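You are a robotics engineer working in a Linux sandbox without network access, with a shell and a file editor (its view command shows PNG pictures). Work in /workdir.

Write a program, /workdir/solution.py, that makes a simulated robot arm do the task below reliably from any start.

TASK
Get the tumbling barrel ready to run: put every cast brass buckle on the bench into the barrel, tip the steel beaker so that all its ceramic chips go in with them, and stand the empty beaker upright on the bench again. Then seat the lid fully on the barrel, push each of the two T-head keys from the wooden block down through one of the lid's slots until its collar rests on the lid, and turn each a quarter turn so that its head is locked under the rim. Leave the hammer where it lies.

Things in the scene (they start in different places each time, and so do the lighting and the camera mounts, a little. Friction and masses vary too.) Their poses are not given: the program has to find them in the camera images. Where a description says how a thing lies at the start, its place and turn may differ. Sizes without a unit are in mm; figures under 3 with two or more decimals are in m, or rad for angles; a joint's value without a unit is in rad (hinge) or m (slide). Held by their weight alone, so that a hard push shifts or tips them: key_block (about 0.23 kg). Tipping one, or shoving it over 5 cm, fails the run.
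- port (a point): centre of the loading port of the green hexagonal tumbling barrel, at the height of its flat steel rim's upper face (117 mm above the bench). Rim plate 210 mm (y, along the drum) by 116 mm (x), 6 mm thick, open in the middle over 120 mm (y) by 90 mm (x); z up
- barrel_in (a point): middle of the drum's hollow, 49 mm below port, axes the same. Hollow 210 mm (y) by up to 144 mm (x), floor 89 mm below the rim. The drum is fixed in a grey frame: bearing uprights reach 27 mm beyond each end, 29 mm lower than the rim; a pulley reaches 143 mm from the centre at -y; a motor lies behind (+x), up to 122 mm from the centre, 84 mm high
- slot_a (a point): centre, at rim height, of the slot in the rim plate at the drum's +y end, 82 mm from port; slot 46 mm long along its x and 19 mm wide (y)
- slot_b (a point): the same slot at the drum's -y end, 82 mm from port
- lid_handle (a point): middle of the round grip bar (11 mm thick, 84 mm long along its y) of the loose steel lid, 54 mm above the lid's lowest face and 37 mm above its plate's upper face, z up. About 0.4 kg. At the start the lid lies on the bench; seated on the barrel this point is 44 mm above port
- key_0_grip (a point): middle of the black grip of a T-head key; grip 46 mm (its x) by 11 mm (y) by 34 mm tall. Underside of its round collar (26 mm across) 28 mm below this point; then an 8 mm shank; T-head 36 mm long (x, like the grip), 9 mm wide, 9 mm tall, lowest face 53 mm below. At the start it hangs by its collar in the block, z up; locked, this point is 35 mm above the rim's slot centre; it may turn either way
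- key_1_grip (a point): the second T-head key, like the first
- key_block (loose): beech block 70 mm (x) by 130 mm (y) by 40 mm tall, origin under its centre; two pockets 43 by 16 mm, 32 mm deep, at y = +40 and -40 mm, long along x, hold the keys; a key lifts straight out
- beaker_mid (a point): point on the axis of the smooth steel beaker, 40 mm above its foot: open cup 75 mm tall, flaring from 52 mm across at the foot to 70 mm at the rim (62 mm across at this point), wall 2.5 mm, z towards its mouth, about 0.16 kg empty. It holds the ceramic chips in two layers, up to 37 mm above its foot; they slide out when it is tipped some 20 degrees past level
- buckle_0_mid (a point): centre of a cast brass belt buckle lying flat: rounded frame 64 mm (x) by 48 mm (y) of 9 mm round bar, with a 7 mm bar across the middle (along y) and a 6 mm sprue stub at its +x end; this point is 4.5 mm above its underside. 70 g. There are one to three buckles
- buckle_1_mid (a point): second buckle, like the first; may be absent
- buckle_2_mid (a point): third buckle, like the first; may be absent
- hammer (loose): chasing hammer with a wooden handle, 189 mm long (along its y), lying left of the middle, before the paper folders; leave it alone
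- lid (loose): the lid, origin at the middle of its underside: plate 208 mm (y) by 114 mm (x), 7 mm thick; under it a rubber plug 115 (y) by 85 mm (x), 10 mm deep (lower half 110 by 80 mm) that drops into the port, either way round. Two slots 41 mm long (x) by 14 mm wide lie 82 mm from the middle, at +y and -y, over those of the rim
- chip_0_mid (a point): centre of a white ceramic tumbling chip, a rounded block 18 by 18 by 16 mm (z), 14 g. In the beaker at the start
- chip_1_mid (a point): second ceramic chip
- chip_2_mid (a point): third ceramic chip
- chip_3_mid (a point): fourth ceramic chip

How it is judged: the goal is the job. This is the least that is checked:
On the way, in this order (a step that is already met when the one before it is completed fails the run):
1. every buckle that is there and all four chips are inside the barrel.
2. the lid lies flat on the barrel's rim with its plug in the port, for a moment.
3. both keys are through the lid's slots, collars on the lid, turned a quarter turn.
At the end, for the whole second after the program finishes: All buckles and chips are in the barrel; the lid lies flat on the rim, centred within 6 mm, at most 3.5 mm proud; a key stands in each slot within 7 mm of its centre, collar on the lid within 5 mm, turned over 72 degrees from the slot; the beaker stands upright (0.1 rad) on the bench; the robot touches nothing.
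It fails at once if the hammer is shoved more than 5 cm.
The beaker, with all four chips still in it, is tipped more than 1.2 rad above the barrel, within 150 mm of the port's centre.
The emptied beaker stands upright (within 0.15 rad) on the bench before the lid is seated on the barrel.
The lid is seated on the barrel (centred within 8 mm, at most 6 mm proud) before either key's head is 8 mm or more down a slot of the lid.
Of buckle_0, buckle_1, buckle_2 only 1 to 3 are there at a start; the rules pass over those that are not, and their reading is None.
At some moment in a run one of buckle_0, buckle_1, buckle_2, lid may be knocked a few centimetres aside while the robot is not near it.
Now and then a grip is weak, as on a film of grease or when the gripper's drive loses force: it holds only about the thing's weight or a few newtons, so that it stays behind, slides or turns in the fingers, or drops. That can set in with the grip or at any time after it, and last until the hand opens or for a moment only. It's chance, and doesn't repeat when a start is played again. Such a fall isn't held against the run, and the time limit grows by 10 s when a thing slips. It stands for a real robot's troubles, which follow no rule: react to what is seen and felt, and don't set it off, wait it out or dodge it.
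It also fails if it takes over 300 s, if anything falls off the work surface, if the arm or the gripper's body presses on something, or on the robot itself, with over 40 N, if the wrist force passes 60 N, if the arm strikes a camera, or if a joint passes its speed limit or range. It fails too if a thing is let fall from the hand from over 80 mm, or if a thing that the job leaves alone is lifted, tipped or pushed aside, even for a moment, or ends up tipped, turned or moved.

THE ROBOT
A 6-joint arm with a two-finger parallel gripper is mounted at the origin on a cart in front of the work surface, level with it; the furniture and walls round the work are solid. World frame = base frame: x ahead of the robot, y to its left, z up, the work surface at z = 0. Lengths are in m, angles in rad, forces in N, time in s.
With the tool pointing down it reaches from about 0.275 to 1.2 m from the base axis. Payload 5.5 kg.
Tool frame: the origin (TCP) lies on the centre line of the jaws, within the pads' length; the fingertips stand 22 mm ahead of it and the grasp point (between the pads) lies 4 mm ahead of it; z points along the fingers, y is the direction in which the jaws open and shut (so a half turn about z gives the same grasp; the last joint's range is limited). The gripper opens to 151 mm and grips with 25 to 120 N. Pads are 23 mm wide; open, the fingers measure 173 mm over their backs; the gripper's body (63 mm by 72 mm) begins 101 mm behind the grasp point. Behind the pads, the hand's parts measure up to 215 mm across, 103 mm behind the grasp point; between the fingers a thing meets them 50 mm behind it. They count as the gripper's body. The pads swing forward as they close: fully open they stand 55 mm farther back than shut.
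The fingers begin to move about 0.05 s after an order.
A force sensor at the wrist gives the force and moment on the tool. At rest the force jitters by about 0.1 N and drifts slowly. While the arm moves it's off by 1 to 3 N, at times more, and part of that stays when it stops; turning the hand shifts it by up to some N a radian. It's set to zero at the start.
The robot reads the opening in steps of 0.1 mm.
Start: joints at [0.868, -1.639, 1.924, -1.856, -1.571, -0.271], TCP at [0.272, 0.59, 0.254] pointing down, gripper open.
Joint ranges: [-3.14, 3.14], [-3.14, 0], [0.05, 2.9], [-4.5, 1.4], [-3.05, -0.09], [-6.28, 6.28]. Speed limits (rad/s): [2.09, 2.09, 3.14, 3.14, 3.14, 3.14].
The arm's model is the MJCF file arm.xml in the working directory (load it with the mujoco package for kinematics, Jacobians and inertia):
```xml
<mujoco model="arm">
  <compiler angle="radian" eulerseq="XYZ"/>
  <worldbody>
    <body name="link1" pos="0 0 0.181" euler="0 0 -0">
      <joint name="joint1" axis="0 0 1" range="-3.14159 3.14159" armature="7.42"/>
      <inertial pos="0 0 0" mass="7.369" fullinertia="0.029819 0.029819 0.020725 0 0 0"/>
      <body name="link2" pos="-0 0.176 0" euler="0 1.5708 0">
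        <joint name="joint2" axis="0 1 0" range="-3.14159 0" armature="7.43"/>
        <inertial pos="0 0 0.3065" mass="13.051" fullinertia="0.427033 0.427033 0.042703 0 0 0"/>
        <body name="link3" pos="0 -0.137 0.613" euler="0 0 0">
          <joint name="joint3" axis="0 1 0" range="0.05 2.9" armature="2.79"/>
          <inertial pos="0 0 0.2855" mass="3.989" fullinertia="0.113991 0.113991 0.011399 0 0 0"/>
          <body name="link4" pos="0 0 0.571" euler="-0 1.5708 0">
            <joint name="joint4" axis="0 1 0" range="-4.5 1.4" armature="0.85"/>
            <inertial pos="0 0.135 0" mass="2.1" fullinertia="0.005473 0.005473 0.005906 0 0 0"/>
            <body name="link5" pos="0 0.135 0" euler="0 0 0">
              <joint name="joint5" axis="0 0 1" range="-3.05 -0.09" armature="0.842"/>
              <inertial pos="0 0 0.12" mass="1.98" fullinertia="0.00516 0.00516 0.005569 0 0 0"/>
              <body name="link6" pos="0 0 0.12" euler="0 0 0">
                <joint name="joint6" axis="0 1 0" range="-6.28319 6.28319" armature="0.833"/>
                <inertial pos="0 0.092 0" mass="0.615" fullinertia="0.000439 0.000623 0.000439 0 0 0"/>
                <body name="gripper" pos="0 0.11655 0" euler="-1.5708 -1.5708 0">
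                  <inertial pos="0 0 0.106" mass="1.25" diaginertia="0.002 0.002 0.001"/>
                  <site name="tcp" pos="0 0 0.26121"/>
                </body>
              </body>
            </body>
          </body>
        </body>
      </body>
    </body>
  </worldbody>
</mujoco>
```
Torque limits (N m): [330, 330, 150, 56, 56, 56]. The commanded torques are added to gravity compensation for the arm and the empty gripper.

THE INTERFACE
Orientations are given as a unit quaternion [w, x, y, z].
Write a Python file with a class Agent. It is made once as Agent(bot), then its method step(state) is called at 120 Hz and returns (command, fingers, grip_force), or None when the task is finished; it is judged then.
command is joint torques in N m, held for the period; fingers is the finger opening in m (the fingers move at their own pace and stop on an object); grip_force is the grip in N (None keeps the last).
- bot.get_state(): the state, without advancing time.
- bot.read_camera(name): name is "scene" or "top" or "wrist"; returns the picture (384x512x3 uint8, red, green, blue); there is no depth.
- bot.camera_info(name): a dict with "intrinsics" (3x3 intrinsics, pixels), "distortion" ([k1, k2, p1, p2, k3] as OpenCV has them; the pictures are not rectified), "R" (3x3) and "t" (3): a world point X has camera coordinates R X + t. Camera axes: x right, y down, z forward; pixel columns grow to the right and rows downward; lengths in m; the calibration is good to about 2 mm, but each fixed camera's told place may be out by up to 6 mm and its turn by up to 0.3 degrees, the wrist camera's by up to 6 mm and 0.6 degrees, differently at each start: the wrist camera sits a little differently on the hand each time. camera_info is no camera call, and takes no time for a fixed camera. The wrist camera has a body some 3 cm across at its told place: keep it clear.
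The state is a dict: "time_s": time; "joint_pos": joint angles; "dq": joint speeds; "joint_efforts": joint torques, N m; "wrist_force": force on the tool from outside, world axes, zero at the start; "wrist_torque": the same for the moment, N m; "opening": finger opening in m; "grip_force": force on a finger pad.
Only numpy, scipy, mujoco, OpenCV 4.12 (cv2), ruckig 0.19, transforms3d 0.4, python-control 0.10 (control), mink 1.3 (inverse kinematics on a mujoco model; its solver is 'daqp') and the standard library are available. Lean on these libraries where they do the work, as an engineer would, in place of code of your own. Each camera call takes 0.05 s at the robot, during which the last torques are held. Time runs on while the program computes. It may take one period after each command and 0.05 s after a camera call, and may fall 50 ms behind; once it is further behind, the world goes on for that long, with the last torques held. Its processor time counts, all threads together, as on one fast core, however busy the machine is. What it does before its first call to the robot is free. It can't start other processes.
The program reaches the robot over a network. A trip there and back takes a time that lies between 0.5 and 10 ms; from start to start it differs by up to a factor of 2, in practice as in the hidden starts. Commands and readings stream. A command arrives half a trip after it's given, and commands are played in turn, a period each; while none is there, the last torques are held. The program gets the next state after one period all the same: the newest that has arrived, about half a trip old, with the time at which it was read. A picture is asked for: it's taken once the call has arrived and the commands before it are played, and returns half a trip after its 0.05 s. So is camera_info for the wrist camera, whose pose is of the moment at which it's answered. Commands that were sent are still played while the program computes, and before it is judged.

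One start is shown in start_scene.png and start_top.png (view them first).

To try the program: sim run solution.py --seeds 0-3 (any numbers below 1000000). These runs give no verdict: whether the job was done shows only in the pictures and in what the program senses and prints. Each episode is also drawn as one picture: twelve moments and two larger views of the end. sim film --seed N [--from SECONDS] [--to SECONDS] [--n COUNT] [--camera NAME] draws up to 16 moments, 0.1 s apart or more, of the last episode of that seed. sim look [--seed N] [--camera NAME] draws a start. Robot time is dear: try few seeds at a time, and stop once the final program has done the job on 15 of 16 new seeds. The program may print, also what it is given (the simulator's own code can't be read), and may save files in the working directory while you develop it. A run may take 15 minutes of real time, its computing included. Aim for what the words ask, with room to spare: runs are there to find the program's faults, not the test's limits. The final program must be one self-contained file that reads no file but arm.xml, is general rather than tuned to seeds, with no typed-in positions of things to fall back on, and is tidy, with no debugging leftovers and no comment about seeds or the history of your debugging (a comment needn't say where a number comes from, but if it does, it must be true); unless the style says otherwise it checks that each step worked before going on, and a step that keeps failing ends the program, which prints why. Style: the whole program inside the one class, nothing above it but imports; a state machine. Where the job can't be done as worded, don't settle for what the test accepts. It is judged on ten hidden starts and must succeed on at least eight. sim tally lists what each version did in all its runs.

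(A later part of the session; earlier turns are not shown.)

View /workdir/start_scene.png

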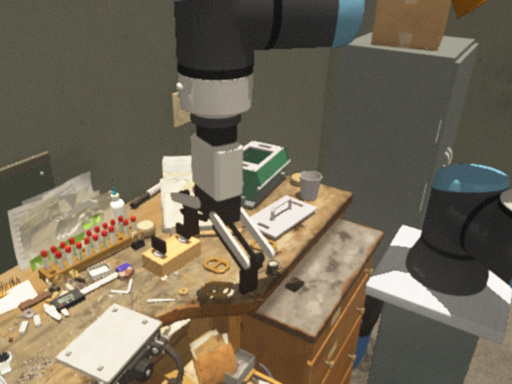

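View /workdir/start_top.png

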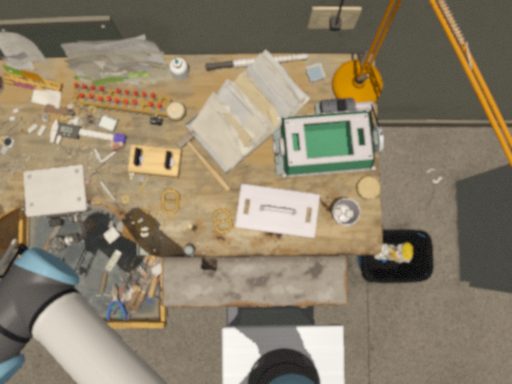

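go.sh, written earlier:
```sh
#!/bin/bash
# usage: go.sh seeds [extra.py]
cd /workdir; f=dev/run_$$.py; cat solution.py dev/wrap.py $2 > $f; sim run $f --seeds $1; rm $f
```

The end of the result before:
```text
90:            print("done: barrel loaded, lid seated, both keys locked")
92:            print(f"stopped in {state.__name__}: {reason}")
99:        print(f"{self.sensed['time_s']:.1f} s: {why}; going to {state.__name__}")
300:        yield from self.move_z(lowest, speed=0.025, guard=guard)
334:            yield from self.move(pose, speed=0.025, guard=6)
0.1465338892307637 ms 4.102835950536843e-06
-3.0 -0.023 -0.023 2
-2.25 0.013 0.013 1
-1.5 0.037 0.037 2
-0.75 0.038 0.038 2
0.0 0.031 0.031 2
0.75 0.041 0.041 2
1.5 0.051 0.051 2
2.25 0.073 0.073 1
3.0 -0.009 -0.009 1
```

```bash
cd /workdir && cat solution.py | sed -n 1,520p
```

```bash
cd /workdir && cat solution.py | sed -n '521,$p' | head -c 29000; cat dev/go.sh; nproc
```

```text
from collections import Counter, deque
from types import SimpleNamespace

import cv2
import mink
import mujoco
import numpy as np
import ruckig
from scipy.interpolate import CubicSpline
from scipy.optimize import least_squares
from scipy.spatial.transform import Rotation


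class Agent:
    """Loads a tumbling barrel, seats its lid and locks it with two keys.

    A state machine: each state is a generator that yields once a control period
    and returns the next state. Things are found by fitting their outlines to the
    pictures. A thing's pose is (x, y, z, yaw, pitch, roll). The hand's pose is
    (x, y, z, yaw, tilt, spin): yaw points from the tool axis to the wrist camera,
    tilt leans the hand towards that side, and spin turns it about its own axis.
    """

    class Stop(Exception):
        """The job cannot go on."""

    PERIOD = 1 / 120
    WORK_AREA = (0.28, 0.82, -0.30, 0.52)   # x and y limits of the searches
    TRAVEL_Z = 0.22                         # the empty hand clears everything from here up
    OPEN = 0.151
    TIP = 0.022                             # fingertips ahead of the TCP, fingers shut
    PAD = 0.004                             # grasp point ahead of the TCP, fingers shut

    RIM_Z = 0.117
    LID_TOP_Z = RIM_Z + 0.007
    BUCKLE_Z = 0.0045                       # heights of the things' origins above what they rest on
    LID_Z = 0.010
    KEY_ON_COLLAR_Z = 0.028
    KEY_ON_HEAD_Z = 0.053
    BLOCK_Z = 0.040

    BEAKER_GRIP_Z = 0.040
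    BEAKER_TILT = np.radians(48)            # with POUR_TILT, tips the beaker by 128 degrees
    POUR_TILT = np.radians(80)
    KEY_TILT = 0.3                          # keeps the wrist from under the lamp's arm

    # ------------------------------------------------------------------ set-up and control

    def __init__(self, bot):
        cv2.setNumThreads(1)
        self.arm = mujoco.MjModel.from_xml_path("arm.xml")
        self.arm.opt.gravity[:] = 0
        self.data = mujoco.MjData(self.arm)
        self.solver = self.build_solver()
        self.shapes = self.build_shapes()
        self.tries = Counter()
        self.forces = deque(maxlen=24)
        self.integral = np.zeros(6)
        self.fingers, self.grip = self.OPEN, 40.0
        self.barrel = self.lid = self.beaker = self.beaker_hold = self.buckle = None
        self.buckles, self.buckles_known, self.loaded = [], 1, 0
        self.poured, self.keys, self.locked = False, [], 0
        self.held_width = self.lost_at = self.fallen_width = None

        self.bot = bot
        self.sensed = bot.get_state()
        self.q = np.array(self.sensed["joint_pos"])
        self.dq, self.ddq = np.zeros(6), np.zeros(6)
        hand = self.forward(self.q)
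        self.pose = np.r_[hand[:3, 3], np.arctan2(hand[1, 0], hand[0, 0]), 0, 0]
        self.mount = np.linalg.inv(self.extrinsics(bot.camera_info("wrist")) @ hand)
        self.machine = self.run()

    def step(self, state):
        self.sensed = state
        self.forces.append(np.array(state["wrist_force"]))
        if self.held_width and self.lost_at is None and state["opening"] < 0.5 * self.held_width:
            self.lost_at = self.pose[:3].copy()
        try:
            next(self.machine)
        except StopIteration:
            return None
        return self.torques(), max(self.fingers, 0.0), self.grip

    def run(self):
        state = self.survey
        try:
            while state is not None:
                state = yield from state()
            print("done: barrel loaded, lid seated, both keys locked")
        except self.Stop as reason:
            print(f"stopped in {state.__name__}: {reason}")

    def retry(self, state, why, limit=4):
        """Counts a failure and returns the state to go on with, unless it keeps happening."""
        self.tries[why] += 1
        if self.tries[why] > limit:
            raise self.Stop(f"{why} ({self.tries[why]} times)")
        print(f"{self.sensed['time_s']:.1f} s: {why}; going to {state.__name__}")
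        return state

    def torques(self):
        """Computed-torque tracking, with a bounded integral for friction and the load."""
        omega, limit = 22.0, np.array([6, 9, 7, 3, 3, 1.5])
        self.data.qpos[:], self.data.qvel[:] = self.sensed["joint_pos"], self.dq
        mujoco.mj_forward(self.arm, self.data)
        mass = np.zeros((6, 6))
        mujoco.mj_fullM(self.arm, self.data, mass)
        spring = omega ** 2 * (self.q - self.sensed["joint_pos"])
        damper = 1.7 * omega * (self.dq - self.sensed["dq"])
        self.integral = np.clip(self.integral + 5 * self.PERIOD * mass @ spring, -limit, limit)
        return mass @ (self.ddq + spring + damper) + self.data.qfrc_bias + self.integral

    # ------------------------------------------------------------------ geometry

    @staticmethod
    def frame(pose):
        matrix = np.eye(4)
        matrix[:3, :3] = Rotation.from_euler("ZYX", pose[3:]).as_matrix()
        matrix[:3, 3] = pose[:3]
        return matrix

    @staticmethod
    def hand_frame(pose):
        matrix = np.eye(4)
        matrix[:3, :3] = Rotation.from_euler("ZYZ", pose[3:]).as_matrix() * (1, -1, -1)
        matrix[:3, 3] = pose[:3]
        return matrix

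    def hand_pose(self, matrix, near_yaw):
        """The pose of a hand frame, its overall turn lying nearest to a given yaw."""
        m = matrix[:3, :3] * (1, -1, -1)
        total = self.nearest(np.arctan2(m[1, 0] - m[0, 1], m[0, 0] + m[1, 1]), near_yaw, 2 * np.pi)
        yaw = self.nearest(np.arctan2(m[1, 2], m[0, 2]), total) if np.hypot(*m[:2, 2]) > 1e-6 else total
        tilt = np.arctan2(m[0, 2] * np.cos(yaw) + m[1, 2] * np.sin(yaw), m[2, 2])
        return np.r_[matrix[:3, 3], yaw, tilt, total - yaw]

    def hold(self, thing, grasp, near_yaw):
        """The hand pose for a grasp given in the frame of a thing that is the same half turned."""
        poses = [self.hand_pose(self.frame(thing) @ self.frame([0, 0, 0, turn, 0, 0]) @ self.hand_frame(grasp),
                                near_yaw) for turn in (0, np.pi)]
        return min(poses, key=lambda pose: abs(pose[3] + pose[5] - near_yaw))

    def along_tool(self, pose, distance):
        return np.r_[self.apply(self.hand_frame(pose), (0, 0, distance)), pose[3:]]

    @staticmethod
    def extrinsics(info):
        matrix = np.eye(4)
        matrix[:3, :3], matrix[:3, 3] = info["R"], info["t"]
        return matrix

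    @staticmethod
    def apply(matrix, points):
        return np.asarray(points) @ matrix[:3, :3].T + matrix[:3, 3]

    @staticmethod
    def nearest(angle, to, period=np.pi):
        """The angle, shifted by whole periods to lie nearest to another."""
        return angle + period * np.round((to - angle) / period)

    @staticmethod
    def setback(opening):
        """How far the pads have swung back, on links 80 mm long, at an opening."""
        return 0.08 - np.sqrt(0.08 ** 2 - (opening / 2) ** 2)

    @staticmethod
    def lamp_line(x):
        """A lamp's arm overhangs the bench; a raised wrist clears it left of this y."""
        return 0.5 * x - 0.415

    @staticmethod
    def circle(radius, z, count=24):
        angles = np.linspace(0, 2 * np.pi, count, endpoint=False)
        return np.c_[radius * np.cos(angles), radius * np.sin(angles), np.full(count, z)]

    def shifted(self, pose, x=0.0, y=0.0, z=0.0):
        """A thing's pose, moved along its own axes."""
        return np.r_[self.apply(self.frame(pose), (x, y, z)), pose[3:]]

    def local(self, pose, points):
        return self.apply(np.linalg.inv(self.frame(pose)), points)

    def forward(self, q):
        self.data.qpos[:] = q
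        mujoco.mj_kinematics(self.arm, self.data)
        matrix = np.eye(4)
        matrix[:3, :3], matrix[:3, 3] = self.data.site_xmat[0].reshape(3, 3), self.data.site_xpos[0]
        return matrix

    def build_solver(self):
        steps = {self.arm.joint(i).name: 0.3 for i in range(self.arm.njnt)}
        return SimpleNamespace(arm=mink.Configuration(self.arm), task=mink.FrameTask("tcp", "site", 1.0, 0.4),
                               limits=[mink.ConfigurationLimit(self.arm, min_distance_from_limits=0.03),
                                       mink.VelocityLimit(self.arm, steps)])

    def inverse(self, pose, q):
        """The joint angles for a hand pose, sought from the angles q."""
        arm, task = self.solver.arm, self.solver.task
        arm.update(q)
        task.set_target(mink.SE3.from_matrix(self.hand_frame(pose)))
        for _ in range(30):
            if abs(task.compute_error(arm)).max() < 1e-6:
                return arm.q
            arm.integrate_inplace(mink.solve_ik(arm, [task], 1.0, "daqp", limits=self.solver.limits), 1.0)
        raise self.Stop(f"the pose {np.round(pose, 3)} is out of reach")

    def hand_points(self, opening):
        """Points on the outside of the fingers and the gripper's body, in the tool frame."""
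        back, half = self.setback(opening), opening / 2
        sections = np.array([(0.012, half + 0.011, self.TIP - back), (0.012, half + 0.022, -0.020 - back),
                             (0.024, half + 0.034, -0.030 - back), (0.032, 0.042, -0.100), (0.036, 0.042, -0.200)])
        sections = np.concatenate([np.linspace(a, b, 5) for a, b in zip(sections, sections[1:])])
        return np.concatenate([sections * (x, y, 1) for x in (-1, 1) for y in (-1, -0.5, 0, 0.5, 1)])

    def clearance(self, pose, opening):
        """The least room that a hand pose leaves to the barrel, the lid, the lamp, the wall and the arm's base."""
        try:
            self.forward(self.inverse(pose, self.q))
        except self.Stop:
            return -np.inf
        wrist, forearm_end = self.data.body("link6").xpos, self.data.body("link4").xpos
        gaps = [np.linalg.norm(forearm_end[:2]) - 0.185, self.WORK_AREA[1] - 0.07 - wrist[0]]
        if wrist[2] > 0.53:
            gaps.append(wrist[1] - self.lamp_line(wrist[0]) + 0.03)
        points = self.apply(self.hand_frame(pose), self.hand_points(opening))
        for thing, centre_z, half in ((self.barrel, -0.06, (0.078, 0.140, 0.06)), (self.lid, 0, (0.057, 0.104, 0.007)),
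                                      (self.lid, 0.025, (0.006, 0.048, 0.025))):
            outside = abs(self.local(thing, points) - (0, 0, centre_z)) - half
            gaps.append((np.linalg.norm(np.maximum(outside, 0), axis=1) + np.minimum(outside.max(1), 0)).min())
        return min(gaps)

    # ------------------------------------------------------------------ motion

    def wait(self, seconds):
        end = self.sensed["time_s"] + seconds
        while self.sensed["time_s"] < end:
            yield

    def force(self, samples=3):
        return np.mean(list(self.forces)[-samples:], axis=0)

    def follow(self, poses, speed=0.4, turn_speed=1.6, guard=30.0, until=None):
        """Moves the hand through evenly spaced poses. False if it ended early: at once on a
        change of force over the guard, or by braking when the until test came true."""
        knots, joints = np.linspace(0, 1, len(poses)), [self.q]
        for pose in poses[1:]:
            joints.append(self.inverse(pose, joints[-1]))
        joint_path, hand_path = CubicSpline(knots, joints), CubicSpline(knots, poses)
        length = max(np.linalg.norm(hand_path(knots, 1)[:, :3], axis=1).max(), 1e-4)
        sweep = max(abs(joint_path(knots, 1)).max(), 1e-4)
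        planner, plan, timing = ruckig.Ruckig(1), ruckig.InputParameter(1), ruckig.Trajectory(1)
        acceleration = min(1.2 / length, 4.0 / sweep)
        plan.target_position = [1.0]
        plan.max_velocity = [min(speed / length, turn_speed / sweep)]
        plan.max_acceleration, plan.max_jerk = [acceleration], [10 * acceleration]
        planner.calculate(plan, timing)
        yield
        start, rest, complete = self.sensed["time_s"], self.force(12), True
        while True:
            elapsed = self.sensed["time_s"] - start
            (s,), (ds,), (dds,) = timing.at_time(min(elapsed, timing.duration))
            self.pose, self.q, self.dq = hand_path(s), joint_path(s), joint_path(s, 1) * ds
            self.ddq = joint_path(s, 1) * dds + joint_path(s, 2) * ds ** 2
            if elapsed >= timing.duration:
                return complete
            if np.linalg.norm(self.force() - rest) > guard:
                self.pose[:3] = self.forward(self.sensed["joint_pos"])[:3, 3]
                self.q, self.dq, self.ddq = self.inverse(self.pose, self.q), np.zeros(6), np.zeros(6)
                return False
            if complete and until is not None and until():
                plan.control_interface = ruckig.ControlInterface.Velocity
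                plan.current_position, plan.current_velocity, plan.current_acceleration = [s], [ds], [dds]
                planner.calculate(plan, timing)
                start, complete = self.sensed["time_s"], False
            yield

    def move(self, goal, **limits):
        return self.follow(np.linspace(self.pose, goal, 15), **limits)

    def move_z(self, z, **limits):
        return self.move(np.r_[self.pose[:2], z, self.pose[3:]], **limits)

    def travel(self, goal, opening):
        """Takes the empty hand to a pose, and sets its opening once it has risen clear."""
        line = np.linspace(self.pose[:3], goal[:3], 20)
        near_barrel = (abs(self.local(self.barrel, line)[:, :2]) < (0.19, 0.24)).all(1).any()
        floor = self.TRAVEL_Z if near_barrel else 0.12
        rise = self.pose.copy()
        rise[2], rise[4] = max(rise[2], floor), np.clip(rise[4], -0.4, 0.4)
        for pose in (rise, np.r_[goal[:2], max(goal[2], floor), goal[3:]], goal):
            if abs(pose - self.pose).max() > 1e-4 and not (yield from self.move(pose)):
                raise self.Stop("the hand ran into something")
            self.fingers, self.held_width = opening, None
        yield from self.open_to(opening)

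    def touch(self, lowest, guard=5.0):
        """Lowers the hand slowly until it meets something or reaches the lowest height."""
        yield from self.wait(0.2)
        yield from self.move_z(lowest, speed=0.025, guard=guard)

    # ------------------------------------------------------------------ gripping

    def open_to(self, opening):
        """Sets the opening. A held thing is let go slowly, since the pads drag it as they swing back."""
        if self.held_width and not self.lost():
            self.fingers = self.sensed["opening"] - 0.003
            for _ in range(60):
                self.fingers = min(self.fingers + 0.018 * self.PERIOD, opening)
                yield
        self.fingers, self.held_width = opening, None
        end = self.sensed["time_s"] + 1.5
        while abs(self.sensed["opening"] - opening) > 0.001 and self.sensed["time_s"] < end:
            yield

    def close_on(self, width, force, give=0.0065):
        """Shuts the fingers gently, the hand rising as the pads swing forward against the thing.
        True if they hold something of the given width firmly; the pads give on thin bars."""
        self.grip, rest = force, self.force()[2]
        while self.fingers > width - give - 0.005:
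            self.fingers -= self.PERIOD * (0.12 if self.fingers > width + 0.004 else 0.03)
            self.pose[2] += 0.0015 * self.PERIOD * max(self.force()[2] - rest - 1.0, 0.0)
            self.q = self.inverse(self.pose, self.q)
            yield
        self.fingers = 0.0
        yield from self.wait(0.15)
        self.held_width, self.lost_at = self.sensed["opening"], None
        return max(width - give, 0.001) < self.held_width < width + 0.002 and not self.weak()

    def grasp(self, pose, opening, width, force, give=0.0065, stand_off=0.045):
        """Comes in along the tool axis and grips. Backs out again, returning False, if that fails."""
        yield from self.travel(self.along_tool(pose, -stand_off), opening)
        if (yield from self.move(self.along_tool(pose, -0.012), speed=0.07, guard=8)):
            yield from self.move(pose, speed=0.025, guard=6)
        if np.linalg.norm(self.pose[:3] - pose[:3]) < 0.002 and (yield from self.close_on(width, force, give)):
            return True
        yield from self.release(opening, stand_off)
        return False

    def release(self, opening, stand_off=0.045):
        yield from self.open_to(opening)
        yield from self.move(self.along_tool(self.pose, -stand_off), speed=0.15)

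    def lost(self):
        """Whether the fingers have closed past the thing that they held."""
        return self.lost_at is not None

    def weak(self):
        return self.lost() or self.sensed["grip_force"] < 0.7 * self.grip

    def carry(self, *poses, speed=0.3, until=None):
        """Moves a held thing from pose to pose. False, and stopped, once it is lost or the test comes true."""
        for pose in poses:
            if not (yield from self.move(pose, speed=speed, guard=20, until=until or self.lost)):
                if until is None and not self.lost():
                    raise self.Stop("the hand ran into something while carrying")
                return False
        return not self.lost()

    def lift(self, z):
        """Lifts a held thing straight up. False if the grip gives on the way."""
        return self.carry(np.r_[self.pose[:2], z, self.pose[3:]], speed=0.2, until=self.weak)

    def set_down(self, z, opening, stand_off=0.045):
        """Lowers a held thing, which may have slid, until it rests with the hand near height z; lets go."""
        if not self.lost():
            if self.pose[2] > z + 0.035:
                yield from self.move_z(z + 0.03, speed=0.2, guard=10)
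            yield from self.touch(z - 0.002)
        yield from self.release(opening, stand_off)

    # ------------------------------------------------------------------ shapes of the things

    @staticmethod
    def rectangle(dx, dy, y=0.0, cut=0.0):
        a, b = dx / 2, dy / 2
        half = [(a, cut - b), (a, b - cut), (a - cut, b), (cut - a, b)] if cut else [(a, -b), (a, b)]
        return np.vstack([half, np.negative(half)]) + (0, y)

    @staticmethod
    def outline(polygon, profile, step=4.0, hole=False, margin=1.5):
        """Samples a polygon (mm), material on the left. Each sample has a point for each
        (inset, height) of the side's profile; a camera sees the outermost as the edge."""
        polygon = polygon[::-1] if hole else polygon
        points, tangents = [], []
        for a, b in zip(polygon, np.roll(polygon, -1, axis=0)):
            span = np.linalg.norm(b - a) - 2 * margin
            along = (b - a) / np.linalg.norm(b - a)
            inward = np.array([-along[1], along[0]])
            count = max(1, round(span / step))
            for s in margin + (np.arange(count) + 0.5) / count * span:
                points.append([[*(a + s * along + inset * inward), z] for inset, z in profile])
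                tangents.append([*along, 0.0])
        return np.array(points) / 1000, np.array(tangents)

    def build_shapes(self):
        """Each shape names the feature that falls, by its contrast at least, across its outline,
        and the turn over which it is sought."""
        def shape(feature, contrast, turn, *parts, search_feature=None):
            points, tangents = map(np.concatenate, zip(*parts))
            return SimpleNamespace(feature=feature, search_feature=search_feature or feature, contrast=contrast,
                                   turn=turn, points=points, tangents=tangents)

        def key_grip(dx, dy, dz):
            rounded = [(4.15 - 4 * np.cos(a), np.sign(a) * (dz / 2 - 4.15) + 4 * np.sin(a))
                       for a in (0.8, 0.4, 0.01, -0.01, -0.4, -0.8)]
            return shape("dark", 0.3, np.pi, outline(box(dx, dy), rounded, 1.5, margin=4), search_feature="black")

        box, outline = self.rectangle, self.outline
        rim, plate, thin, thin_top = [(0, 0), (0, -6)], [(0, 7), (0, 0)], [(0, 0)], [(0, 7)]
        window = np.array([(3.5, -15), (16.5, -15), (23, -8.5), (23, 8.5), (16.5, 15), (3.5, 15)])
        lid_slots = [outline(box(41, 14, y), plate, 2, hole=True) for y in (-82, 82)]
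        return dict(
            barrel=shape("grey", 0.15, np.pi, outline(box(116, 210), thin * 2), outline(box(90, 120), rim, hole=True),
                         *[outline(box(46, 19, y), rim, hole=True) for y in (-82, 82)]),
            lid=shape("grey", 0.15, np.pi, outline(box(114, 208), plate), *lid_slots),
            lid_on_rim=shape("pale", 0.15, np.pi, outline(box(114, 208), thin_top, 8),
                             *[outline(box(41, 14, y), thin_top, 2, hole=True) for y in (-82, 82)]),
            lid_slots=shape("grey", 0.10, np.pi, *lid_slots),
            beaker=shape("grey", 0.15, 0, outline(self.circle(35, 0, 48)[:, :2], [(0, 75), (9, 0)])),
            buckle=shape("vivid", 0.15, np.pi, outline(box(64, 48, cut=11.5), thin, 3),
                         outline(window, thin, 3, hole=True), outline(-window, thin, 3, hole=True)),
            key_pair=shape("dark", 0.5, np.pi, *[outline(box(46, 14, y), thin, 2) for y in (-40, 40)]),
            key_head=shape("grey", 0.15, 0, outline(box(36, 9), [(0, -52), (0, -58)], 1.5)),   # hung from a pinch
            key=key_grip(46, 11, 34),
            key_flat=key_grip(46, 34, 11),      # a fallen key's shank runs along y, one way or the other
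            key_on_edge=key_grip(11, 34, 46))

    # ------------------------------------------------------------------ vision

    def picture(self, name):
        """A view: the camera, and the picture as features. Shadows hardly change grey and vivid;
        black is flat except on dark colourless things, and dark places their edges best."""
        yield from self.wait(0.2)
        on_hand = name == "wrist"
        hand = self.forward(self.sensed["joint_pos"]) if on_hand else None
        image, info = self.bot.read_camera(name), self.bot.camera_info(name)
        channels = cv2.split(np.log(image.astype(np.float32) + 8))
        high, low = np.max(channels, axis=0), np.min(channels, axis=0)
        view = SimpleNamespace(image=image, hand=hand, told=self.extrinsics(info), matrix=np.array(info["intrinsics"]),
                               distortion=np.array(info["distortion"]), rows=len(image),
                               grey=low - high, vivid=high - low, pale=low, dark=-high,
                               black=np.maximum(low - 2 * high, -4.8))
        if on_hand:
            fingertip = self.apply(hand, (0.014, 0, self.TIP - self.setback(self.sensed["opening"])))
            view.rows = self.pixels(view, fingertip)[1] - 2
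        yield from self.wait(0.1)
        return view

    def look(self, point, yaw, distance=0.32, aside=0.0):
        """A wrist view of a point, from above and with the fingers out of the way."""
        pose = np.array([0, 0, 0, yaw, 0, 0.0])
        camera = self.hand_frame(pose) @ self.mount
        ray = camera[:3, :3] @ (aside, -0.22, 1.0)
        pose[:3] = point[:3] + ray * distance / ray[2] - camera[:3, 3]
        pose[1] = max(pose[1], self.lamp_line(pose[0]))
        yield from self.travel(pose, self.OPEN)
        return (yield from self.picture("wrist"))

    def look_twice(self, point, distance=0.32):
        """Two views from different places, which together give heights and tilts."""
        views = []
        for aside in (0.4, 0.0):
            yaw = 0.0 if point[0] > self.barrel[0] - 0.08 and point[1] < self.barrel[1] + 0.2 else np.pi
            views.append((yield from self.look(point, yaw, distance, aside if yaw == 0 else -aside)))
        return views

    def camera(self, view, mount=None):
        """The transform from the world to a view's camera."""
        if view.hand is None:
            return view.told
        return np.linalg.inv(view.hand @ (self.mount if mount is None else mount))

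    def pixels(self, view, points):
        seen = self.apply(self.camera(view), points.reshape(-1, 3))
        flat = cv2.projectPoints(seen, np.zeros(3), np.zeros(3), view.matrix, view.distortion)[0]
        return flat.reshape(*points.shape[:-1], 2)

    def search(self, name, view, z, area=None, count=3, least=0.35, tilt=(0, 0)):
        """Poses at which a shape at height z, of a given pitch and roll, best matches the edges in a view."""
        shape, cell = self.shapes[name], 0.002
        x0, x1, y0, y1 = area or self.WORK_AREA
        plane = self.camera(view)[:3] @ [[cell, 0, x0], [0, cell, y0], [0, 0, z + shape.points[0, 0, 2]], [0, 0, 1]]
        u, v = cv2.initUndistortRectifyMap(view.matrix, view.distortion, np.linalg.inv(plane), np.eye(3),
                                           (int((x1 - x0) / cell), int((y1 - y0) / cell)), cv2.CV_32FC1)
        feature = cv2.GaussianBlur(getattr(view, shape.search_feature), (3, 3), 0.6)
        flat = cv2.GaussianBlur(cv2.remap(feature, u, v, cv2.INTER_LINEAR, borderMode=cv2.BORDER_REPLICATE), (0, 0), 1)
        slopes = np.array([cv2.Sobel(flat, -1, 1, 0), cv2.Sobel(flat, -1, 0, 1)]) / 8
        seen = (u > 0) & (u < feature.shape[1] - 1) & (v > 0) & (v < view.rows)
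        slopes *= seen / (np.hypot(*slopes) + shape.contrast / 4)
        radius = int(np.linalg.norm(shape.points[..., :2], axis=-1).max() / cell) + 2
        best, yaws = np.full(flat.shape, -1.0), np.zeros(flat.shape)
        for yaw in np.arange(0, shape.turn + 1e-6, 2 / radius) - shape.turn / 2:
            turn = self.frame([0, 0, 0, yaw, *tilt])[:2, :2]
            column, row = (np.rint(shape.points[:, 0, :2] @ turn.T / cell).astype(int) + radius).T
            tx, ty = turn @ shape.tangents[:, :2].T / len(row)
            kernels = np.zeros((2, 2 * radius + 1, 2 * radius + 1), np.float32)
            np.add.at(kernels, (slice(None), row, column), [-ty, tx])
            score = sum(cv2.filter2D(s, -1, k, borderType=cv2.BORDER_CONSTANT) for s, k in zip(slopes, kernels))
            yaws[score > best] = yaw
            best = np.maximum(best, score)
            yield from self.wait(flat.size * 1.5e-7 + 1e-3)
        poses = []
        for _ in range(count):
            _, score, _, (column, row) = cv2.minMaxLoc(best)
            if score > least:
                poses.append(np.array([x0 + column * cell, y0 + row * cell, z, yaws[row, column], *tilt]))
            cv2.circle(best, (column, row), 15, -1.0, -1)
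        return poses

    def edges(self, shape, pose, view, reach):
        """Finds the picture's edges within a reach (pixels) of a shape's outline."""
        place = self.frame(pose)
        world = self.apply(place, shape.points)
        pixels = self.pixels(view, world)
        along = self.pixels(view, world[:, 0] + 1e-3 * shape.tangents @ place[:3, :3].T) - pixels[:, 0]
        along /= np.linalg.norm(along, axis=1, keepdims=True)
        normals = along[:, ::-1] * (-1, 1)
        outermost = np.arange(len(pixels)), np.einsum("nkc,nc->nk", pixels, normals).argmax(1)
        pixels, points = pixels[outermost], shape.points[outermost]
```

```text
        offsets = np.arange(-reach - 1, reach + 1.1, 0.5)
        grid = pixels[:, None] + offsets[:, None] * normals[:, None]
        feature = getattr(view, shape.feature)
        profile = np.mean([cv2.remap(feature, np.float32(grid + k * along[:, None]), None, cv2.INTER_LINEAR)
                           for k in (-1, 0, 1)], axis=0)
        drop, offsets = profile[:, :-4] - profile[:, 4:], offsets[2:-2]
        peak = np.clip((drop * (1 - 0.3 * (offsets / reach) ** 2)).argmax(1), 2, len(offsets) - 3)
        window = peak[:, None] + np.arange(-2, 3)
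        drop = np.take_along_axis(drop, window, axis=1)
        weights = np.maximum(drop - 0.5 * drop.max(1, keepdims=True), 1e-9)
        hits = pixels + np.average(offsets[window], axis=1, weights=weights)[:, None] * normals
        hits = cv2.undistortPoints(hits[:, None], view.matrix, view.distortion)[:, 0]
        seen = ((pixels > 3) & (pixels < (feature.shape[1] - 4, view.rows - 3))).all(1)
        good = seen & (drop[:, 2] > shape.contrast)
        return SimpleNamespace(view=view, points=points[good], hits=hits[good], normals=normals[good], seen=seen.sum())

    def fit(self, name, pose, views, free=(0, 1, 3), reaches=(16, 8, 4, 3), calibrate=False):
        """Refines the free parts of a pose, and on request the wrist camera's mount.
        Returns the pose and the share of the outline that the pictures bear out."""
        shape, pose, free = self.shapes[name], np.array(pose, float), list(free)

        def unpack(change):
            moved = pose.copy()
            moved[free] += change[:len(free)]
            return moved, self.mount @ self.frame(change[len(free):]) if calibrate else self.mount

        def misses(change):
            moved, mount = unpack(change)
            place, parts = self.frame(moved), []
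            for e in found:
                seen = self.apply(self.camera(e.view, mount) @ place, e.points)
                parts.append(((seen[:, :2] / seen[:, 2:] - e.hits) * e.normals).sum(1) * e.view.matrix[0, 0])
            return np.concatenate(parts + [5 * change])

        for reach in reaches:
            found = [self.edges(shape, pose, view, reach) for view in views]
            yield
            result = least_squares(misses, np.zeros(len(free) + 6 * calibrate), loss="cauchy", f_scale=reach / 5,
                                   x_scale="jac", max_nfev=10)
            pose, self.mount = unpack(result.x)
            yield from self.wait(0.02)
        inliers = np.sum(abs(result.fun[:-len(result.x)]) < 1.2)
        return pose, inliers / max(sum(e.seen for e in found), len(shape.points) / 2)

    @staticmethod
    def around(point, radius):
        return point[0] - radius, point[0] + radius, point[1] - radius, point[1] + radius

    def find(self, name, view, z, area=None, free=(0, 1, 3), count=1, support=0.6):
        """The poses of a level shape at height z that a wrist view bears out."""
        found = []
        for guess in (yield from self.search(name, view, z, area, count)):
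            pose, share = yield from self.fit(name, guess, [view], free, reaches=(6, 4, 3))
            if share > support:
                found.append(pose)
        return found

    def locate(self, guesses, views, area, support=0.6):
        """Finds things that may lie askew, from guesses of (shape, height[, pitch, roll]).
        Returns pairs of shape and pose, the best first."""
        found = []
        for name, z, *tilt in guesses:
            for pose in (yield from self.search(name, views[-1], z, area, 2, 0.25, tilt or (0, 0))):
                pose, _ = yield from self.fit(name, pose, views[-1:], reaches=(10, 6, 4))
                pose, _ = yield from self.fit(name, pose, views, (0, 1, 2, 3), (12, 6))
                pose, share = yield from self.fit(name, pose, views, range(6), (6, 4, 3, 3))
                above_bench = self.apply(self.frame(pose), self.shapes[name].points)[..., 2].min() > -0.004
                near_guess = abs(pose[2] - z) < 0.03 and abs(pose[4:] - (tilt or 0)).max() < 0.6
                if share > support and above_bench and near_guess:
                    found.append((share, name, pose))
        return [entry[1:] for entry in sorted(found, key=lambda entry: -entry[0])]

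    def chips_in(self, view, beaker):
        """Whether a view into the beaker (a frame) shows chips, which are yellower than its steel."""
        mouth = np.int32(self.pixels(view, self.apply(beaker, self.circle(0.029, 0.075))))
        inside = cv2.fillConvexPoly(np.zeros(view.dark.shape, np.uint8), mouth, 1) > 0
        usable = inside & (cv2.dilate(view.image.max(2), np.ones((3, 3))) < 220)
        red, green, blue = np.log(cv2.blur(view.image.astype(np.float32), (3, 3))[usable] + 8).T
        yellow = (red + green) / 2 - blue
        return usable.any() and np.sum(yellow > np.percentile(yellow, 30) + 0.05) > 0.02 * inside.sum()

    # ------------------------------------------------------------------ states: finding things

    def survey(self):
        """Finds the barrel, the lid, the beaker and the keys roughly, from the top camera."""
        view, found = (yield from self.picture("top")), []
        for name, z in (("barrel", self.RIM_Z), ("lid", self.LID_Z), ("beaker", 0.0),
                        ("key_pair", self.BLOCK_Z + self.KEY_ON_COLLAR_Z)):
            poses = yield from self.search(name, view, z, count=1)
            if not poses:
                return self.retry(self.survey, f"no {name} in the top view")
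            found.append(poses[0])
        self.barrel, self.lid, self.beaker, pair = found
        self.keys = [self.shifted(pair, y=y) for y in (-0.04, 0.04)]
        return self.calibrate

    def calibrate(self):
        """Fits the barrel's pose and the wrist camera's mount to views from several places and sides."""
        views = []
        for yaw, distance, aside in ((0, 0.33, 0.35), (0, 0.33, 0.0), (np.pi / 2, 0.42, 0.0),
                                     (np.pi / 2, 0.42, 0.3), (np.pi, 0.36, -0.3)):
            views.append((yield from self.look(self.barrel, yaw, distance, aside)))
        rough = yield from self.find("barrel", views[1], self.RIM_Z, self.around(self.barrel, 0.16), support=0.2)
        if not rough:
            return self.retry(self.calibrate, "the barrel is not where the top view showed it", 1)
        self.barrel, share = yield from self.fit("barrel", rough[0], views, reaches=(18, 12, 8, 4, 3, 3),
                                                 calibrate=True)
        if share < 0.6:
            return self.retry(self.calibrate, "the views of the barrel disagree", 1)
        return self.find_buckles

    def lane(self, y, z, like):
        """A hand pose over the strip of bench before the barrel and the hammer, turned like another."""
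        return np.r_[self.barrel[0] - 0.175, y, z, like[3:]]

    def over_barrel(self, point):
        return (abs(self.local(self.barrel, point[:3])[:2]) < (0.072, 0.105)).all()

    # ------------------------------------------------------------------ states: buckles

    def find_buckles(self):
        """Scans the bench; the job moves on only when a scan shows no buckle."""
        self.buckles = []
        x0, x1, y0, y1 = self.WORK_AREA
        for share in (0.7, 0.35):
            view = yield from self.look(np.array([x0 + 0.4 * (x1 - x0), y0 + share * (y1 - y0), 0]), np.pi, 0.56)
            for pose in (yield from self.find("buckle", view, self.BUCKLE_Z, count=5, support=0.55)):
                known = any(np.linalg.norm(pose[:2] - other[:2]) < 0.02 for other in self.buckles)
                if not known and abs(self.local(self.barrel, pose[:3])[:2] / (0.1, 0.12)).max() > 1:
                    self.buckles.append(pose)
        if self.buckles:
            return self.next_buckle
        if self.loaded < self.buckles_known:
            return self.retry(self.find_buckles, "a buckle is unaccounted for", 1)
        return self.take_beaker

    def next_buckle(self):
        """Looks afresh at the next buckle, which may have been moved, and takes it."""
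        self.buckle = self.buckles.pop(0)
        view = yield from self.look(self.buckle, np.pi)
        found = yield from self.find("buckle", view, self.BUCKLE_Z, self.around(self.buckle, 0.08), support=0.8)
        if not found:
            return self.seek_buckle
        self.buckle = found[0]
        return self.take_buckle

    def seek_buckle(self):
        """Looks closely for a buckle that fell, and may lie on or against something."""
        near = np.r_[self.buckle[:2], self.RIM_Z * self.over_barrel(self.buckle)]
        views = yield from self.look_twice(near, 0.38)
        guesses = [("buckle", z + self.BUCKLE_Z) for z in (0.0, 0.02, self.RIM_Z)]
        guesses += [("buckle", 0.035, *tilt) for tilt in ((0.6, 0), (-0.6, 0), (0, 0.6), (0, -0.6))]
        for _, pose in (yield from self.locate(guesses, views, self.around(near, 0.13), support=0.55)):
            if not self.over_barrel(pose) or pose[2] > self.RIM_Z - 0.015:
                self.buckle = pose
                return self.take_buckle
        self.loaded += self.over_barrel(near)
        return self.retry(self.find_buckles, "no buckle lies near where one was missed")

    def take_buckle(self):
        """Grips the middle bar, which needs no room beside the buckle; or the outside, from straight
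        above, if the buckle leans steeply or the bar keeps being missed."""
        buckle, misses = self.buckle, self.tries["no firm grip on a buckle"]
        axes = self.frame(buckle)[:3, :3]
        level = axes[2, 2] > np.cos(0.45)
        if level and (misses < 2 or misses % 2):
            width, opening = 0.007, 0.013
            grasp = self.hold(buckle, [0, 0, self.TIP - self.BUCKLE_Z + 0.0005, np.pi / 2, 0, 0], np.pi)
        else:
            width, turn = (0.048, 0.0) if level or abs(axes[2, 1]) < abs(axes[2, 0]) else (0.070, np.pi / 2)
            opening, depth = width + 0.012, 0.004 if level else 0.008
            height = self.TIP - self.setback(width) - depth
            grasp = self.hold(np.r_[buckle[:4], 0, 0], [0, 0, height, turn, 0, 0], np.pi)
        if (yield from self.grasp(grasp, opening, width, 35, give=0.0065 if width < 0.06 else 0.012)):
            return self.load_buckle
        return self.retry(self.seek_buckle, "no firm grip on a buckle", 6)

    def load_buckle(self):
        """Lowers the buckle through the port and lets it go near the drum's floor."""
        spot = self.shifted(self.barrel, y=(0.02, -0.015, 0.005)[self.loaded % 3] if self.held_width < 0.02 else 0.0)
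        above = np.array([*spot[:2], self.RIM_Z + 0.075, spot[3] + np.pi, 0, 0])
        if self.over_barrel(self.pose):
            route = [np.r_[self.pose[:2], above[2], self.pose[3:]]]
        else:
            route = [np.r_[self.pose[:2], 0.12, self.pose[3:]], self.lane(self.barrel[1] + 0.12, above[2], above)]
        if (yield from self.carry(*route, above)):
            yield from self.move_z(self.RIM_Z - 0.045 + self.TIP, speed=0.08, guard=10)
        delivered = self.pose[2] < self.RIM_Z + 0.01 and self.over_barrel(self.pose) and not self.lost()
        yield from self.open_to(self.held_width + 0.011)
        yield from self.wait(0.2)
        if not delivered:
            self.buckle = self.lost_at if self.lost() else self.pose.copy()
            self.buckles_known = self.loaded + 1 + len(self.buckles)
            return self.retry(self.seek_buckle, "a buckle slipped on its way into the drum")
        self.loaded += 1
        yield from self.move_z(self.TRAVEL_Z - 0.03, speed=0.2)
        yield from self.move(np.r_[self.barrel[0], self.barrel[1] + 0.05, self.TRAVEL_Z, self.pose[3:]])
        return self.next_buckle if self.buckles else self.find_buckles

    # ------------------------------------------------------------------ states: beaker

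    def see_beaker(self):
        """Updates the standing beaker's pose. Returns the view, or None if it shows no upright beaker."""
        view = yield from self.look(self.beaker + (0, 0, 0.04, 0, 0, 0), -np.pi / 2, 0.38)
        found = yield from self.find("beaker", view, 0.0, self.around(self.beaker, 0.13), (0, 1), 2, support=0.45)
        if not found:
            return None
        self.beaker = found[0]
        return view

    def take_beaker(self):
        """Takes the beaker by its sides, the hand leaning towards the middle of the bench."""
        view = yield from self.look(self.lid, -np.pi / 2, 0.45)
        lids = yield from self.find("lid", view, self.LID_Z, self.around(self.lid, 0.2), support=0.5)
        self.lid = lids[0] if lids else self.lid
        if (yield from self.see_beaker()) is None:
            return self.retry(self.take_beaker, "no upright beaker found", 1)
        options = []
        for swing in np.radians(np.arange(-25, 21, 5)):
            pose = [*self.beaker[:2], self.BEAKER_GRIP_Z, swing - np.pi / 2, -self.BEAKER_TILT, 0]
            pose = self.along_tool(pose, self.setback(0.065) - self.PAD)
            options.append((min(self.clearance(pose, 0.084), 0.025) - 0.01 * abs(swing), pose))
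            yield
        room, self.beaker_hold = max(options, key=lambda option: option[0])
        if room < -0.02:
            raise self.Stop("there is no room for the hand at the beaker")
        if (yield from self.grasp(self.beaker_hold, 0.084, 0.069, 60, give=0.009, stand_off=0.075)):
            return self.pour
        return self.retry(self.take_beaker, "no firm grip on the beaker")

    def pour_path(self, in_hand):
        """Hand poses that tip the beaker by spinning the hand, its mouth just over the port."""
        walls = np.vstack([self.circle(0.026, 0.0), self.circle(0.035, 0.075)])
        points = np.vstack([self.apply(in_hand, walls), self.hand_points(0.065)])
        poses = np.linspace([0, 0, 0, -np.pi / 2, -self.BEAKER_TILT, 0],
                            [0, 0, 0, -np.pi / 2, -self.POUR_TILT, np.pi], 25)
        frames = [self.hand_frame(pose) for pose in poses]
        poses[:, :2] = [self.barrel[:2] - self.apply(hand @ in_hand, (0, 0, 0.075))[:2] for hand in frames]
        poses[:, 2] = self.RIM_Z + 0.009 - min(self.apply(hand, points)[:, 2].min() for hand in frames)
        return poses

    def pour(self):
        """Tips the chips into the port, and breaks off if the grip gives."""
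        in_hand = np.linalg.inv(self.hand_frame(self.beaker_hold)) @ self.frame(self.beaker)
        path, self.poured = self.pour_path(in_hand), False
        if (yield from self.lift(path[0, 2] + 0.01)):
            if (yield from self.carry(path[0], speed=0.25, until=self.weak)):
                if (yield from self.follow(path, turn_speed=0.9, guard=20, until=self.weak)):
                    yield from self.wait(0.3)
                    view = yield from self.picture("wrist")
                    self.poured = not self.chips_in(view, view.hand @ in_hand)
                yield from self.carry(path[0] + (0, 0, 0.01, 0, 0, 0))
        return self.stand_beaker

    def stand_beaker(self):
        """Puts the beaker back. Pouring swings its foot away from the hand, so the hand stops a little short."""
        home = self.beaker_hold.copy()
        if self.poured and np.linalg.norm(np.maximum(abs(self.local(self.lid, self.beaker[:3])[:2])
                                                     - (0.057, 0.104), 0)) > 0.05:
            home[:2] -= 0.008 * np.array([np.cos(home[3]), np.sin(home[3])])
        if not self.lost():
            yield from self.carry(np.r_[home[:2], self.pose[2], home[3:]])
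        if self.lost():
            self.beaker[:2] = self.lost_at[:2]
            yield from self.move_z(self.TRAVEL_Z)
        yield from self.set_down(home[2] - 0.006, 0.084, 0.075)
        return self.check_beaker

    def check_beaker(self):
        view = yield from self.see_beaker()
        if view is None:
            return self.retry(self.check_beaker, "the beaker is not standing on the bench", 1)
        if not self.poured or self.chips_in(view, self.frame(self.beaker)):
            return self.retry(self.take_beaker, "the beaker was not seen to be emptied", 3)
        return self.find_lid

    # ------------------------------------------------------------------ states: lid

    def find_lid(self):
        view = yield from self.look(self.lid, 0.0, 0.42)
        found = yield from self.find("lid", view, self.LID_Z, self.around(self.lid, 0.2), support=0.75)
        if not found:
            return self.seek_lid
        self.lid = found[0]
        return self.take_lid

    def seek_lid(self):
        """Looks closely for a lid that lies askew, on the bench or on the barrel."""
        on_barrel = self.over_barrel(self.lid)
        views = yield from self.look_twice(np.r_[self.lid[:2], self.RIM_Z * on_barrel], 0.42)
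        guesses = [("lid", self.LID_Z), ("lid", self.LID_Z + 0.03), ("lid_on_rim", self.RIM_Z + 0.007)]
        for _, pose in (yield from self.locate(guesses, views, self.around(self.lid, 0.22), support=0.5)):
            is_bare_rim = np.linalg.norm(pose[:2] - self.barrel[:2]) < 0.006 and pose[2] < self.RIM_Z - 0.003
            if not is_bare_rim:
                self.lid = pose
                return self.take_lid
        return self.retry(self.seek_lid, "the lid was not found", 1)

    def lid_hold(self, lid):
        return self.hold(lid, [0, 0, 0.041 + self.PAD, np.pi / 2, 0, 0], np.pi / 2)

    def take_lid(self):
        grasp = self.lid_hold(self.lid)
        if (yield from self.grasp(grasp, 0.035, 0.011, 70)):
            if (yield from self.lift(self.lid_hold(self.barrel)[2] + 0.04)):
                return self.seat_lid
            yield from self.set_down(grasp[2], 0.035)
        return self.retry(self.check_lid if self.over_barrel(self.lid) else self.find_lid, "no firm grip on the lid")

    def seat_lid(self):
        seat = self.lid_hold(self.barrel)
        if (yield from self.carry(np.r_[seat[:2], self.pose[2], seat[3:]])):
            yield from self.touch(seat[2] - 0.003, guard=9)
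        self.lid = np.r_[self.lost_at if self.lost() else self.barrel[:3], self.barrel[3:]]
        yield from self.release(0.035, max(self.TRAVEL_Z - self.pose[2], 0.0))
        return self.check_lid if self.over_barrel(self.lid) else self.retry(self.seek_lid, "the lid dropped")

    def check_lid(self):
        """Measures the lid by its slots; a lid that is not down in the port is taken up again."""
        views = yield from self.look_twice(self.barrel)
        lid, share = yield from self.fit("lid_slots", self.barrel, views, (0, 1, 2, 3), (10, 6, 4, 3))
        if share < 0.5:
            return self.retry(self.seek_lid, "the lid is not on the port")
        self.lid, offset = lid, self.local(self.barrel, lid[:3])
        if abs(offset[:2]).max() > 0.0033 or offset[2] > 0.002:
            return self.retry(self.take_lid, "the lid is not down in the port")
        self.lid[2] = self.RIM_Z
        return self.find_key

    # ------------------------------------------------------------------ states: keys

    def key_in_slot(self, plate):
        """The pose of the present key when it is down a slot of the lid or the rim; the far slot is first."""
        return self.shifted(plate, y=(-0.082, 0.082)[self.locked], z=0.007 + self.KEY_ON_COLLAR_Z)

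    def key_stand(self, yaw):
        """The pose of a key stood on its head, on the bench where the lid lay."""
        return self.lane(self.barrel[1] + 0.14, self.KEY_ON_HEAD_Z, [0, 0, 0, yaw, 0, 0])

    def key_grasp(self):
        """The grasp in a key's frame: the pads on the faces of its grip, the hand leaning along them."""
        return self.along_tool([0, 0, 0.003, 0, self.KEY_TILT, 0], -self.PAD)

    def key_slid(self):
        """Whether the end of the held key's black grip has moved in the wrist view."""
        view = yield from self.picture("wrist")
        key = view.hand @ np.linalg.inv(self.hand_frame(self.key_grasp()))
        x = np.arange(0.012, 0.045, 0.0005)
        line = self.pixels(view, self.apply(key, np.c_[x, np.zeros_like(x), np.full_like(x, -0.015)]))
        dark = cv2.remap(cv2.blur(view.dark, (3, 3)), np.float32(line[None]), None, cv2.INTER_LINEAR)[0]
        return abs(x[np.argmax(dark < np.median(dark[:8]) - 0.45)] - 0.0225) > 0.0035

    def find_key(self):
        guess = self.keys[self.locked]
        view = yield from self.look(guess, np.pi, 0.27)
        found = yield from self.find("key", view, guess[2], self.around(guess, 0.055), count=2, support=0.75)
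        if not found:
            return self.seek_key
        self.keys[self.locked] = found[0]
        return self.take_key

    def seek_key(self):
        """Looks closely for a key that is out of place: upright or fallen, on the bench, the block or the lid."""
        last, other = self.keys[self.locked], self.keys[1 - self.locked]
        on_barrel = self.over_barrel(last)
        near_barrel = np.linalg.norm(last[:2] - self.barrel[:2]) < 0.2
        guesses = [("key", 0.06), ("key_flat", 0.02), ("key_on_edge", 0.025), ("key_flat", self.BLOCK_Z + 0.02)]
        if near_barrel:
            guesses[-1:] = [(name, self.LID_TOP_Z + z) for name, z in
                            (("key", 0.035), ("key_flat", 0.02), ("key_on_edge", 0.025))]
        wide = self.tries["the key was not found"] % 2
        views = yield from self.look_twice(np.r_[last[:2], self.RIM_Z * on_barrel], 0.45 if wide else 0.34)
        for name, pose in (yield from self.locate(guesses, views, self.around(last, 0.25 if wide else 0.13), 0.65)):
            x, y, z = self.local(self.barrel, pose[:3])
            can_lie_there = self.over_barrel(pose) if z > -0.02 else x < -0.07 or abs(y) > 0.16
            if can_lie_there and np.linalg.norm(pose[:3] - other[:3]) > 0.035:
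                resting = self.key_at_rest(name, pose)
                self.keys[self.locked], _ = yield from self.fit(name, resting, views, reaches=(4, 3))
                self.fallen_width = 0.046 if name == "key_flat" else 0.011
                return self.take_key if name == "key" else self.stand_key
        return self.retry(self.seek_key, "the key was not found", 3)

    def floor_under(self, point):
        return max(z for z in (0.0, self.BLOCK_Z, self.LID_TOP_Z) if z < max(point[2], 0.001))

    def key_at_rest(self, name, pose):
        """A key's measured height and tilt, made exact if they are near a way in which it can rest."""
        ways = dict(key=[(self.KEY_ON_COLLAR_Z, 0.0), (self.KEY_ON_HEAD_Z, 0.0)],
                    key_flat=[(0.008, 0.18), (0.008, -0.18)]).get(name, [])
        for height, roll in ways:
            resting = np.r_[pose[:2], self.floor_under(pose) + height, pose[3], 0.0, roll]
            if (abs(resting - pose)[[2, 4, 5]] < (0.005, 0.12, 0.12)).all():
                return resting
        return pose

    def fallen_key_frame(self):
        """The frame of the fallen key: z from its head to its grip, y across the grip, x downwards."""
        lying = self.frame(self.keys[self.locked])
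        centre, head_half = lying[:3, 3], 0.0045 if self.fallen_width > 0.02 else 0.018

        def gap_to_floor(axis):
            lowest = centre[2] - max(0.0485 * axis[2] + head_half, 0.0265 * axis[2] + 0.013)
            return abs(lowest - self.floor_under(centre))

        axis = min((lying[:3, 1], -lying[:3, 1]), key=gap_to_floor)
        across = lying[:3, 0] * np.sign(np.cross(axis, lying[:3, 0])[2])
        lying[:3, :3] = np.c_[np.cross(across, axis), across, axis]
        return lying

    def stand_key(self):
        """Picks up a fallen key by its grip and stands it on its head, to be taken again from above."""
        key, width = self.fallen_key_frame(), self.fallen_width
        opening, options = width + 0.014, []
        for lean in np.radians(np.arange(35, 86, 5)):
            for depth in (0.015, 0.010, 0.006, 0.004, 0.003):
                grasp = self.along_tool([0, 0, 0, 0, -lean, 0], depth + self.setback(width) - self.TIP)
                hand = key @ self.hand_frame(grasp)
                if self.apply(hand, self.hand_points(width))[:, 2].min() > self.floor_under(key[:3, 3]) + 0.0005:
                    pose = self.hand_pose(hand, 0.0)
                    options.append((min(self.clearance(pose, opening), 0.01) + depth - 0.015 * lean, grasp, pose))
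                    break
            yield
        score, grasp, pose = max(options, key=lambda option: option[0], default=(-np.inf, None, None))
        if score < -0.035:
            return self.retry(self.seek_key, "there is no room for the hand at the fallen key", 1)
        if not (yield from self.grasp(pose, opening, width, 60)):
            return self.retry(self.seek_key, "no firm grip on the fallen key")
        spot = self.key_stand(-np.pi / 2)
        stand = self.hand_pose(self.frame(spot) @ self.hand_frame(grasp), -np.pi / 2)
        z = 0.19 if np.linalg.norm(pose[:2] - self.barrel[:2]) < 0.19 else 0.13
        yield from self.carry(np.r_[pose[:2], z, pose[3:]], np.r_[stand[:2], z, stand[3], 0, 0],
                              np.r_[stand[:2], 0.10, stand[3:]])
        if width > 0.02 and not self.lost():
            yield from self.plumb_key(np.linalg.inv(self.hand_frame(grasp)))
        yield from self.set_down(stand[2] - 0.006, opening)
        self.keys[self.locked] = np.r_[self.lost_at, 0, 0, 0] if self.lost() else spot
        return self.retry(self.seek_key if self.lost() else self.find_key, "a fallen key was picked up")

    def plumb_key(self, in_hand):
        """Measures how far a key that is pinched by its ends has turned in the fingers, and sets it upright."""
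        view = yield from self.picture("wrist")
        view.rows = len(view.image)
        pinch = np.r_[self.apply(view.hand @ in_hand, (0, 0, 0.008)), 0, 0, 0]
        fits = []
        for roll in (0.0, -0.2, -0.4):
            fits.append((yield from self.fit("key_head", pinch + (0, 0, 0, 0, 0, roll), [view], (5,), (10, 5, 3))))
        hanging, share = max(fits, key=lambda fit: fit[1])
        if share > 0.4:
            upright = self.frame(pinch) @ np.linalg.inv(self.frame(hanging)) @ view.hand
            yield from self.carry(self.hand_pose(upright, self.pose[3]))

    def take_key(self):
        key, seated = self.keys[self.locked], self.key_in_slot(self.barrel)
        in_slot = np.linalg.norm(key[:3] - seated[:3]) < 0.016
        grasp = self.hold(key, self.key_grasp(), seated[3] + (0.75 if in_slot else 1.0) * np.pi)
        if (yield from self.grasp(grasp, 0.026, 0.011, 50)):
            if in_slot:
                yield from self.move(self.pose + np.r_[seated[:2] - key[:2], 0.0007, 0, 0, 0], speed=0.02, guard=10)
                return self.turn_key
            if (yield from self.lift(grasp[2] + 0.05)) and not (yield from self.key_slid()):
                return self.bring_key
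            yield from self.set_down(grasp[2], 0.026)
        return self.retry(self.seek_key if self.over_barrel(key) else self.find_key, "no firm grip on a key", 6)

    def bring_key(self):
        """Carries the key low and round the hammer to the barrel, watching the grip."""
        seat = self.hold(self.key_in_slot(self.lid), self.key_grasp(), np.pi)
        if self.pose[1] > self.barrel[1] + 0.2:
            route = [self.lane(min(self.pose[1], self.barrel[1] + y), self.pose[2], seat) for y in (0.38, 0.15)]
            if not (yield from self.carry(*route, speed=0.35, until=self.weak)) or (yield from self.key_slid()):
                return self.retry(self.park_key, "a key slipped on its way")
        beside = self.lane(self.barrel[1] + 0.03, seat[2] + 0.038, seat)
        if not (yield from self.carry(beside, until=self.weak)):
            return self.retry(self.park_key, "a key slipped on its way")
        return self.insert_key

    def park_key(self):
        """Stands the key on the bench, to be gripped afresh; or notes where it was lost."""
        spot = self.key_stand(0.0)
        spot[1] = np.clip(self.pose[1], self.barrel[1] + 0.03, self.barrel[1] + 0.38)
        stand = self.hold(spot, self.key_grasp(), np.pi)
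        if not self.lost():
            yield from self.carry(np.r_[stand[:2], self.pose[2], stand[3:]])
        yield from self.set_down(stand[2], 0.026)
        self.keys[self.locked] = np.r_[self.lost_at, 0, 0, 0] if self.lost() else spot
        if self.lost():
            return self.seek_key
        return self.check_lid if self.tries["a key does not go into its slot"] and not self.locked else self.find_key

    def insert_key(self):
        """Lowers the key until its collar meets the lid, feeling round for the slot if its head is stopped."""
        seated = self.key_in_slot(self.lid)
        seat = self.hold(seated, self.key_grasp(), np.pi)
        beside = self.pose.copy()
        yield from self.carry(np.r_[seat[:2], beside[2:]], speed=0.25)
        grid = [(4e-3 * i, 3e-3 * j) for i in range(-3, 4) for j in (0, -1, 1) if abs(i) < 2 or j == 0]
        for along, across in sorted(grid, key=np.linal#!/bin/bash
# usage: go.sh seeds [extra.py]
cd /workdir; f=dev/run_$$.py; cat solution.py dev/wrap.py $2 > $f; sim run $f --seeds $1; rm $f
4
```

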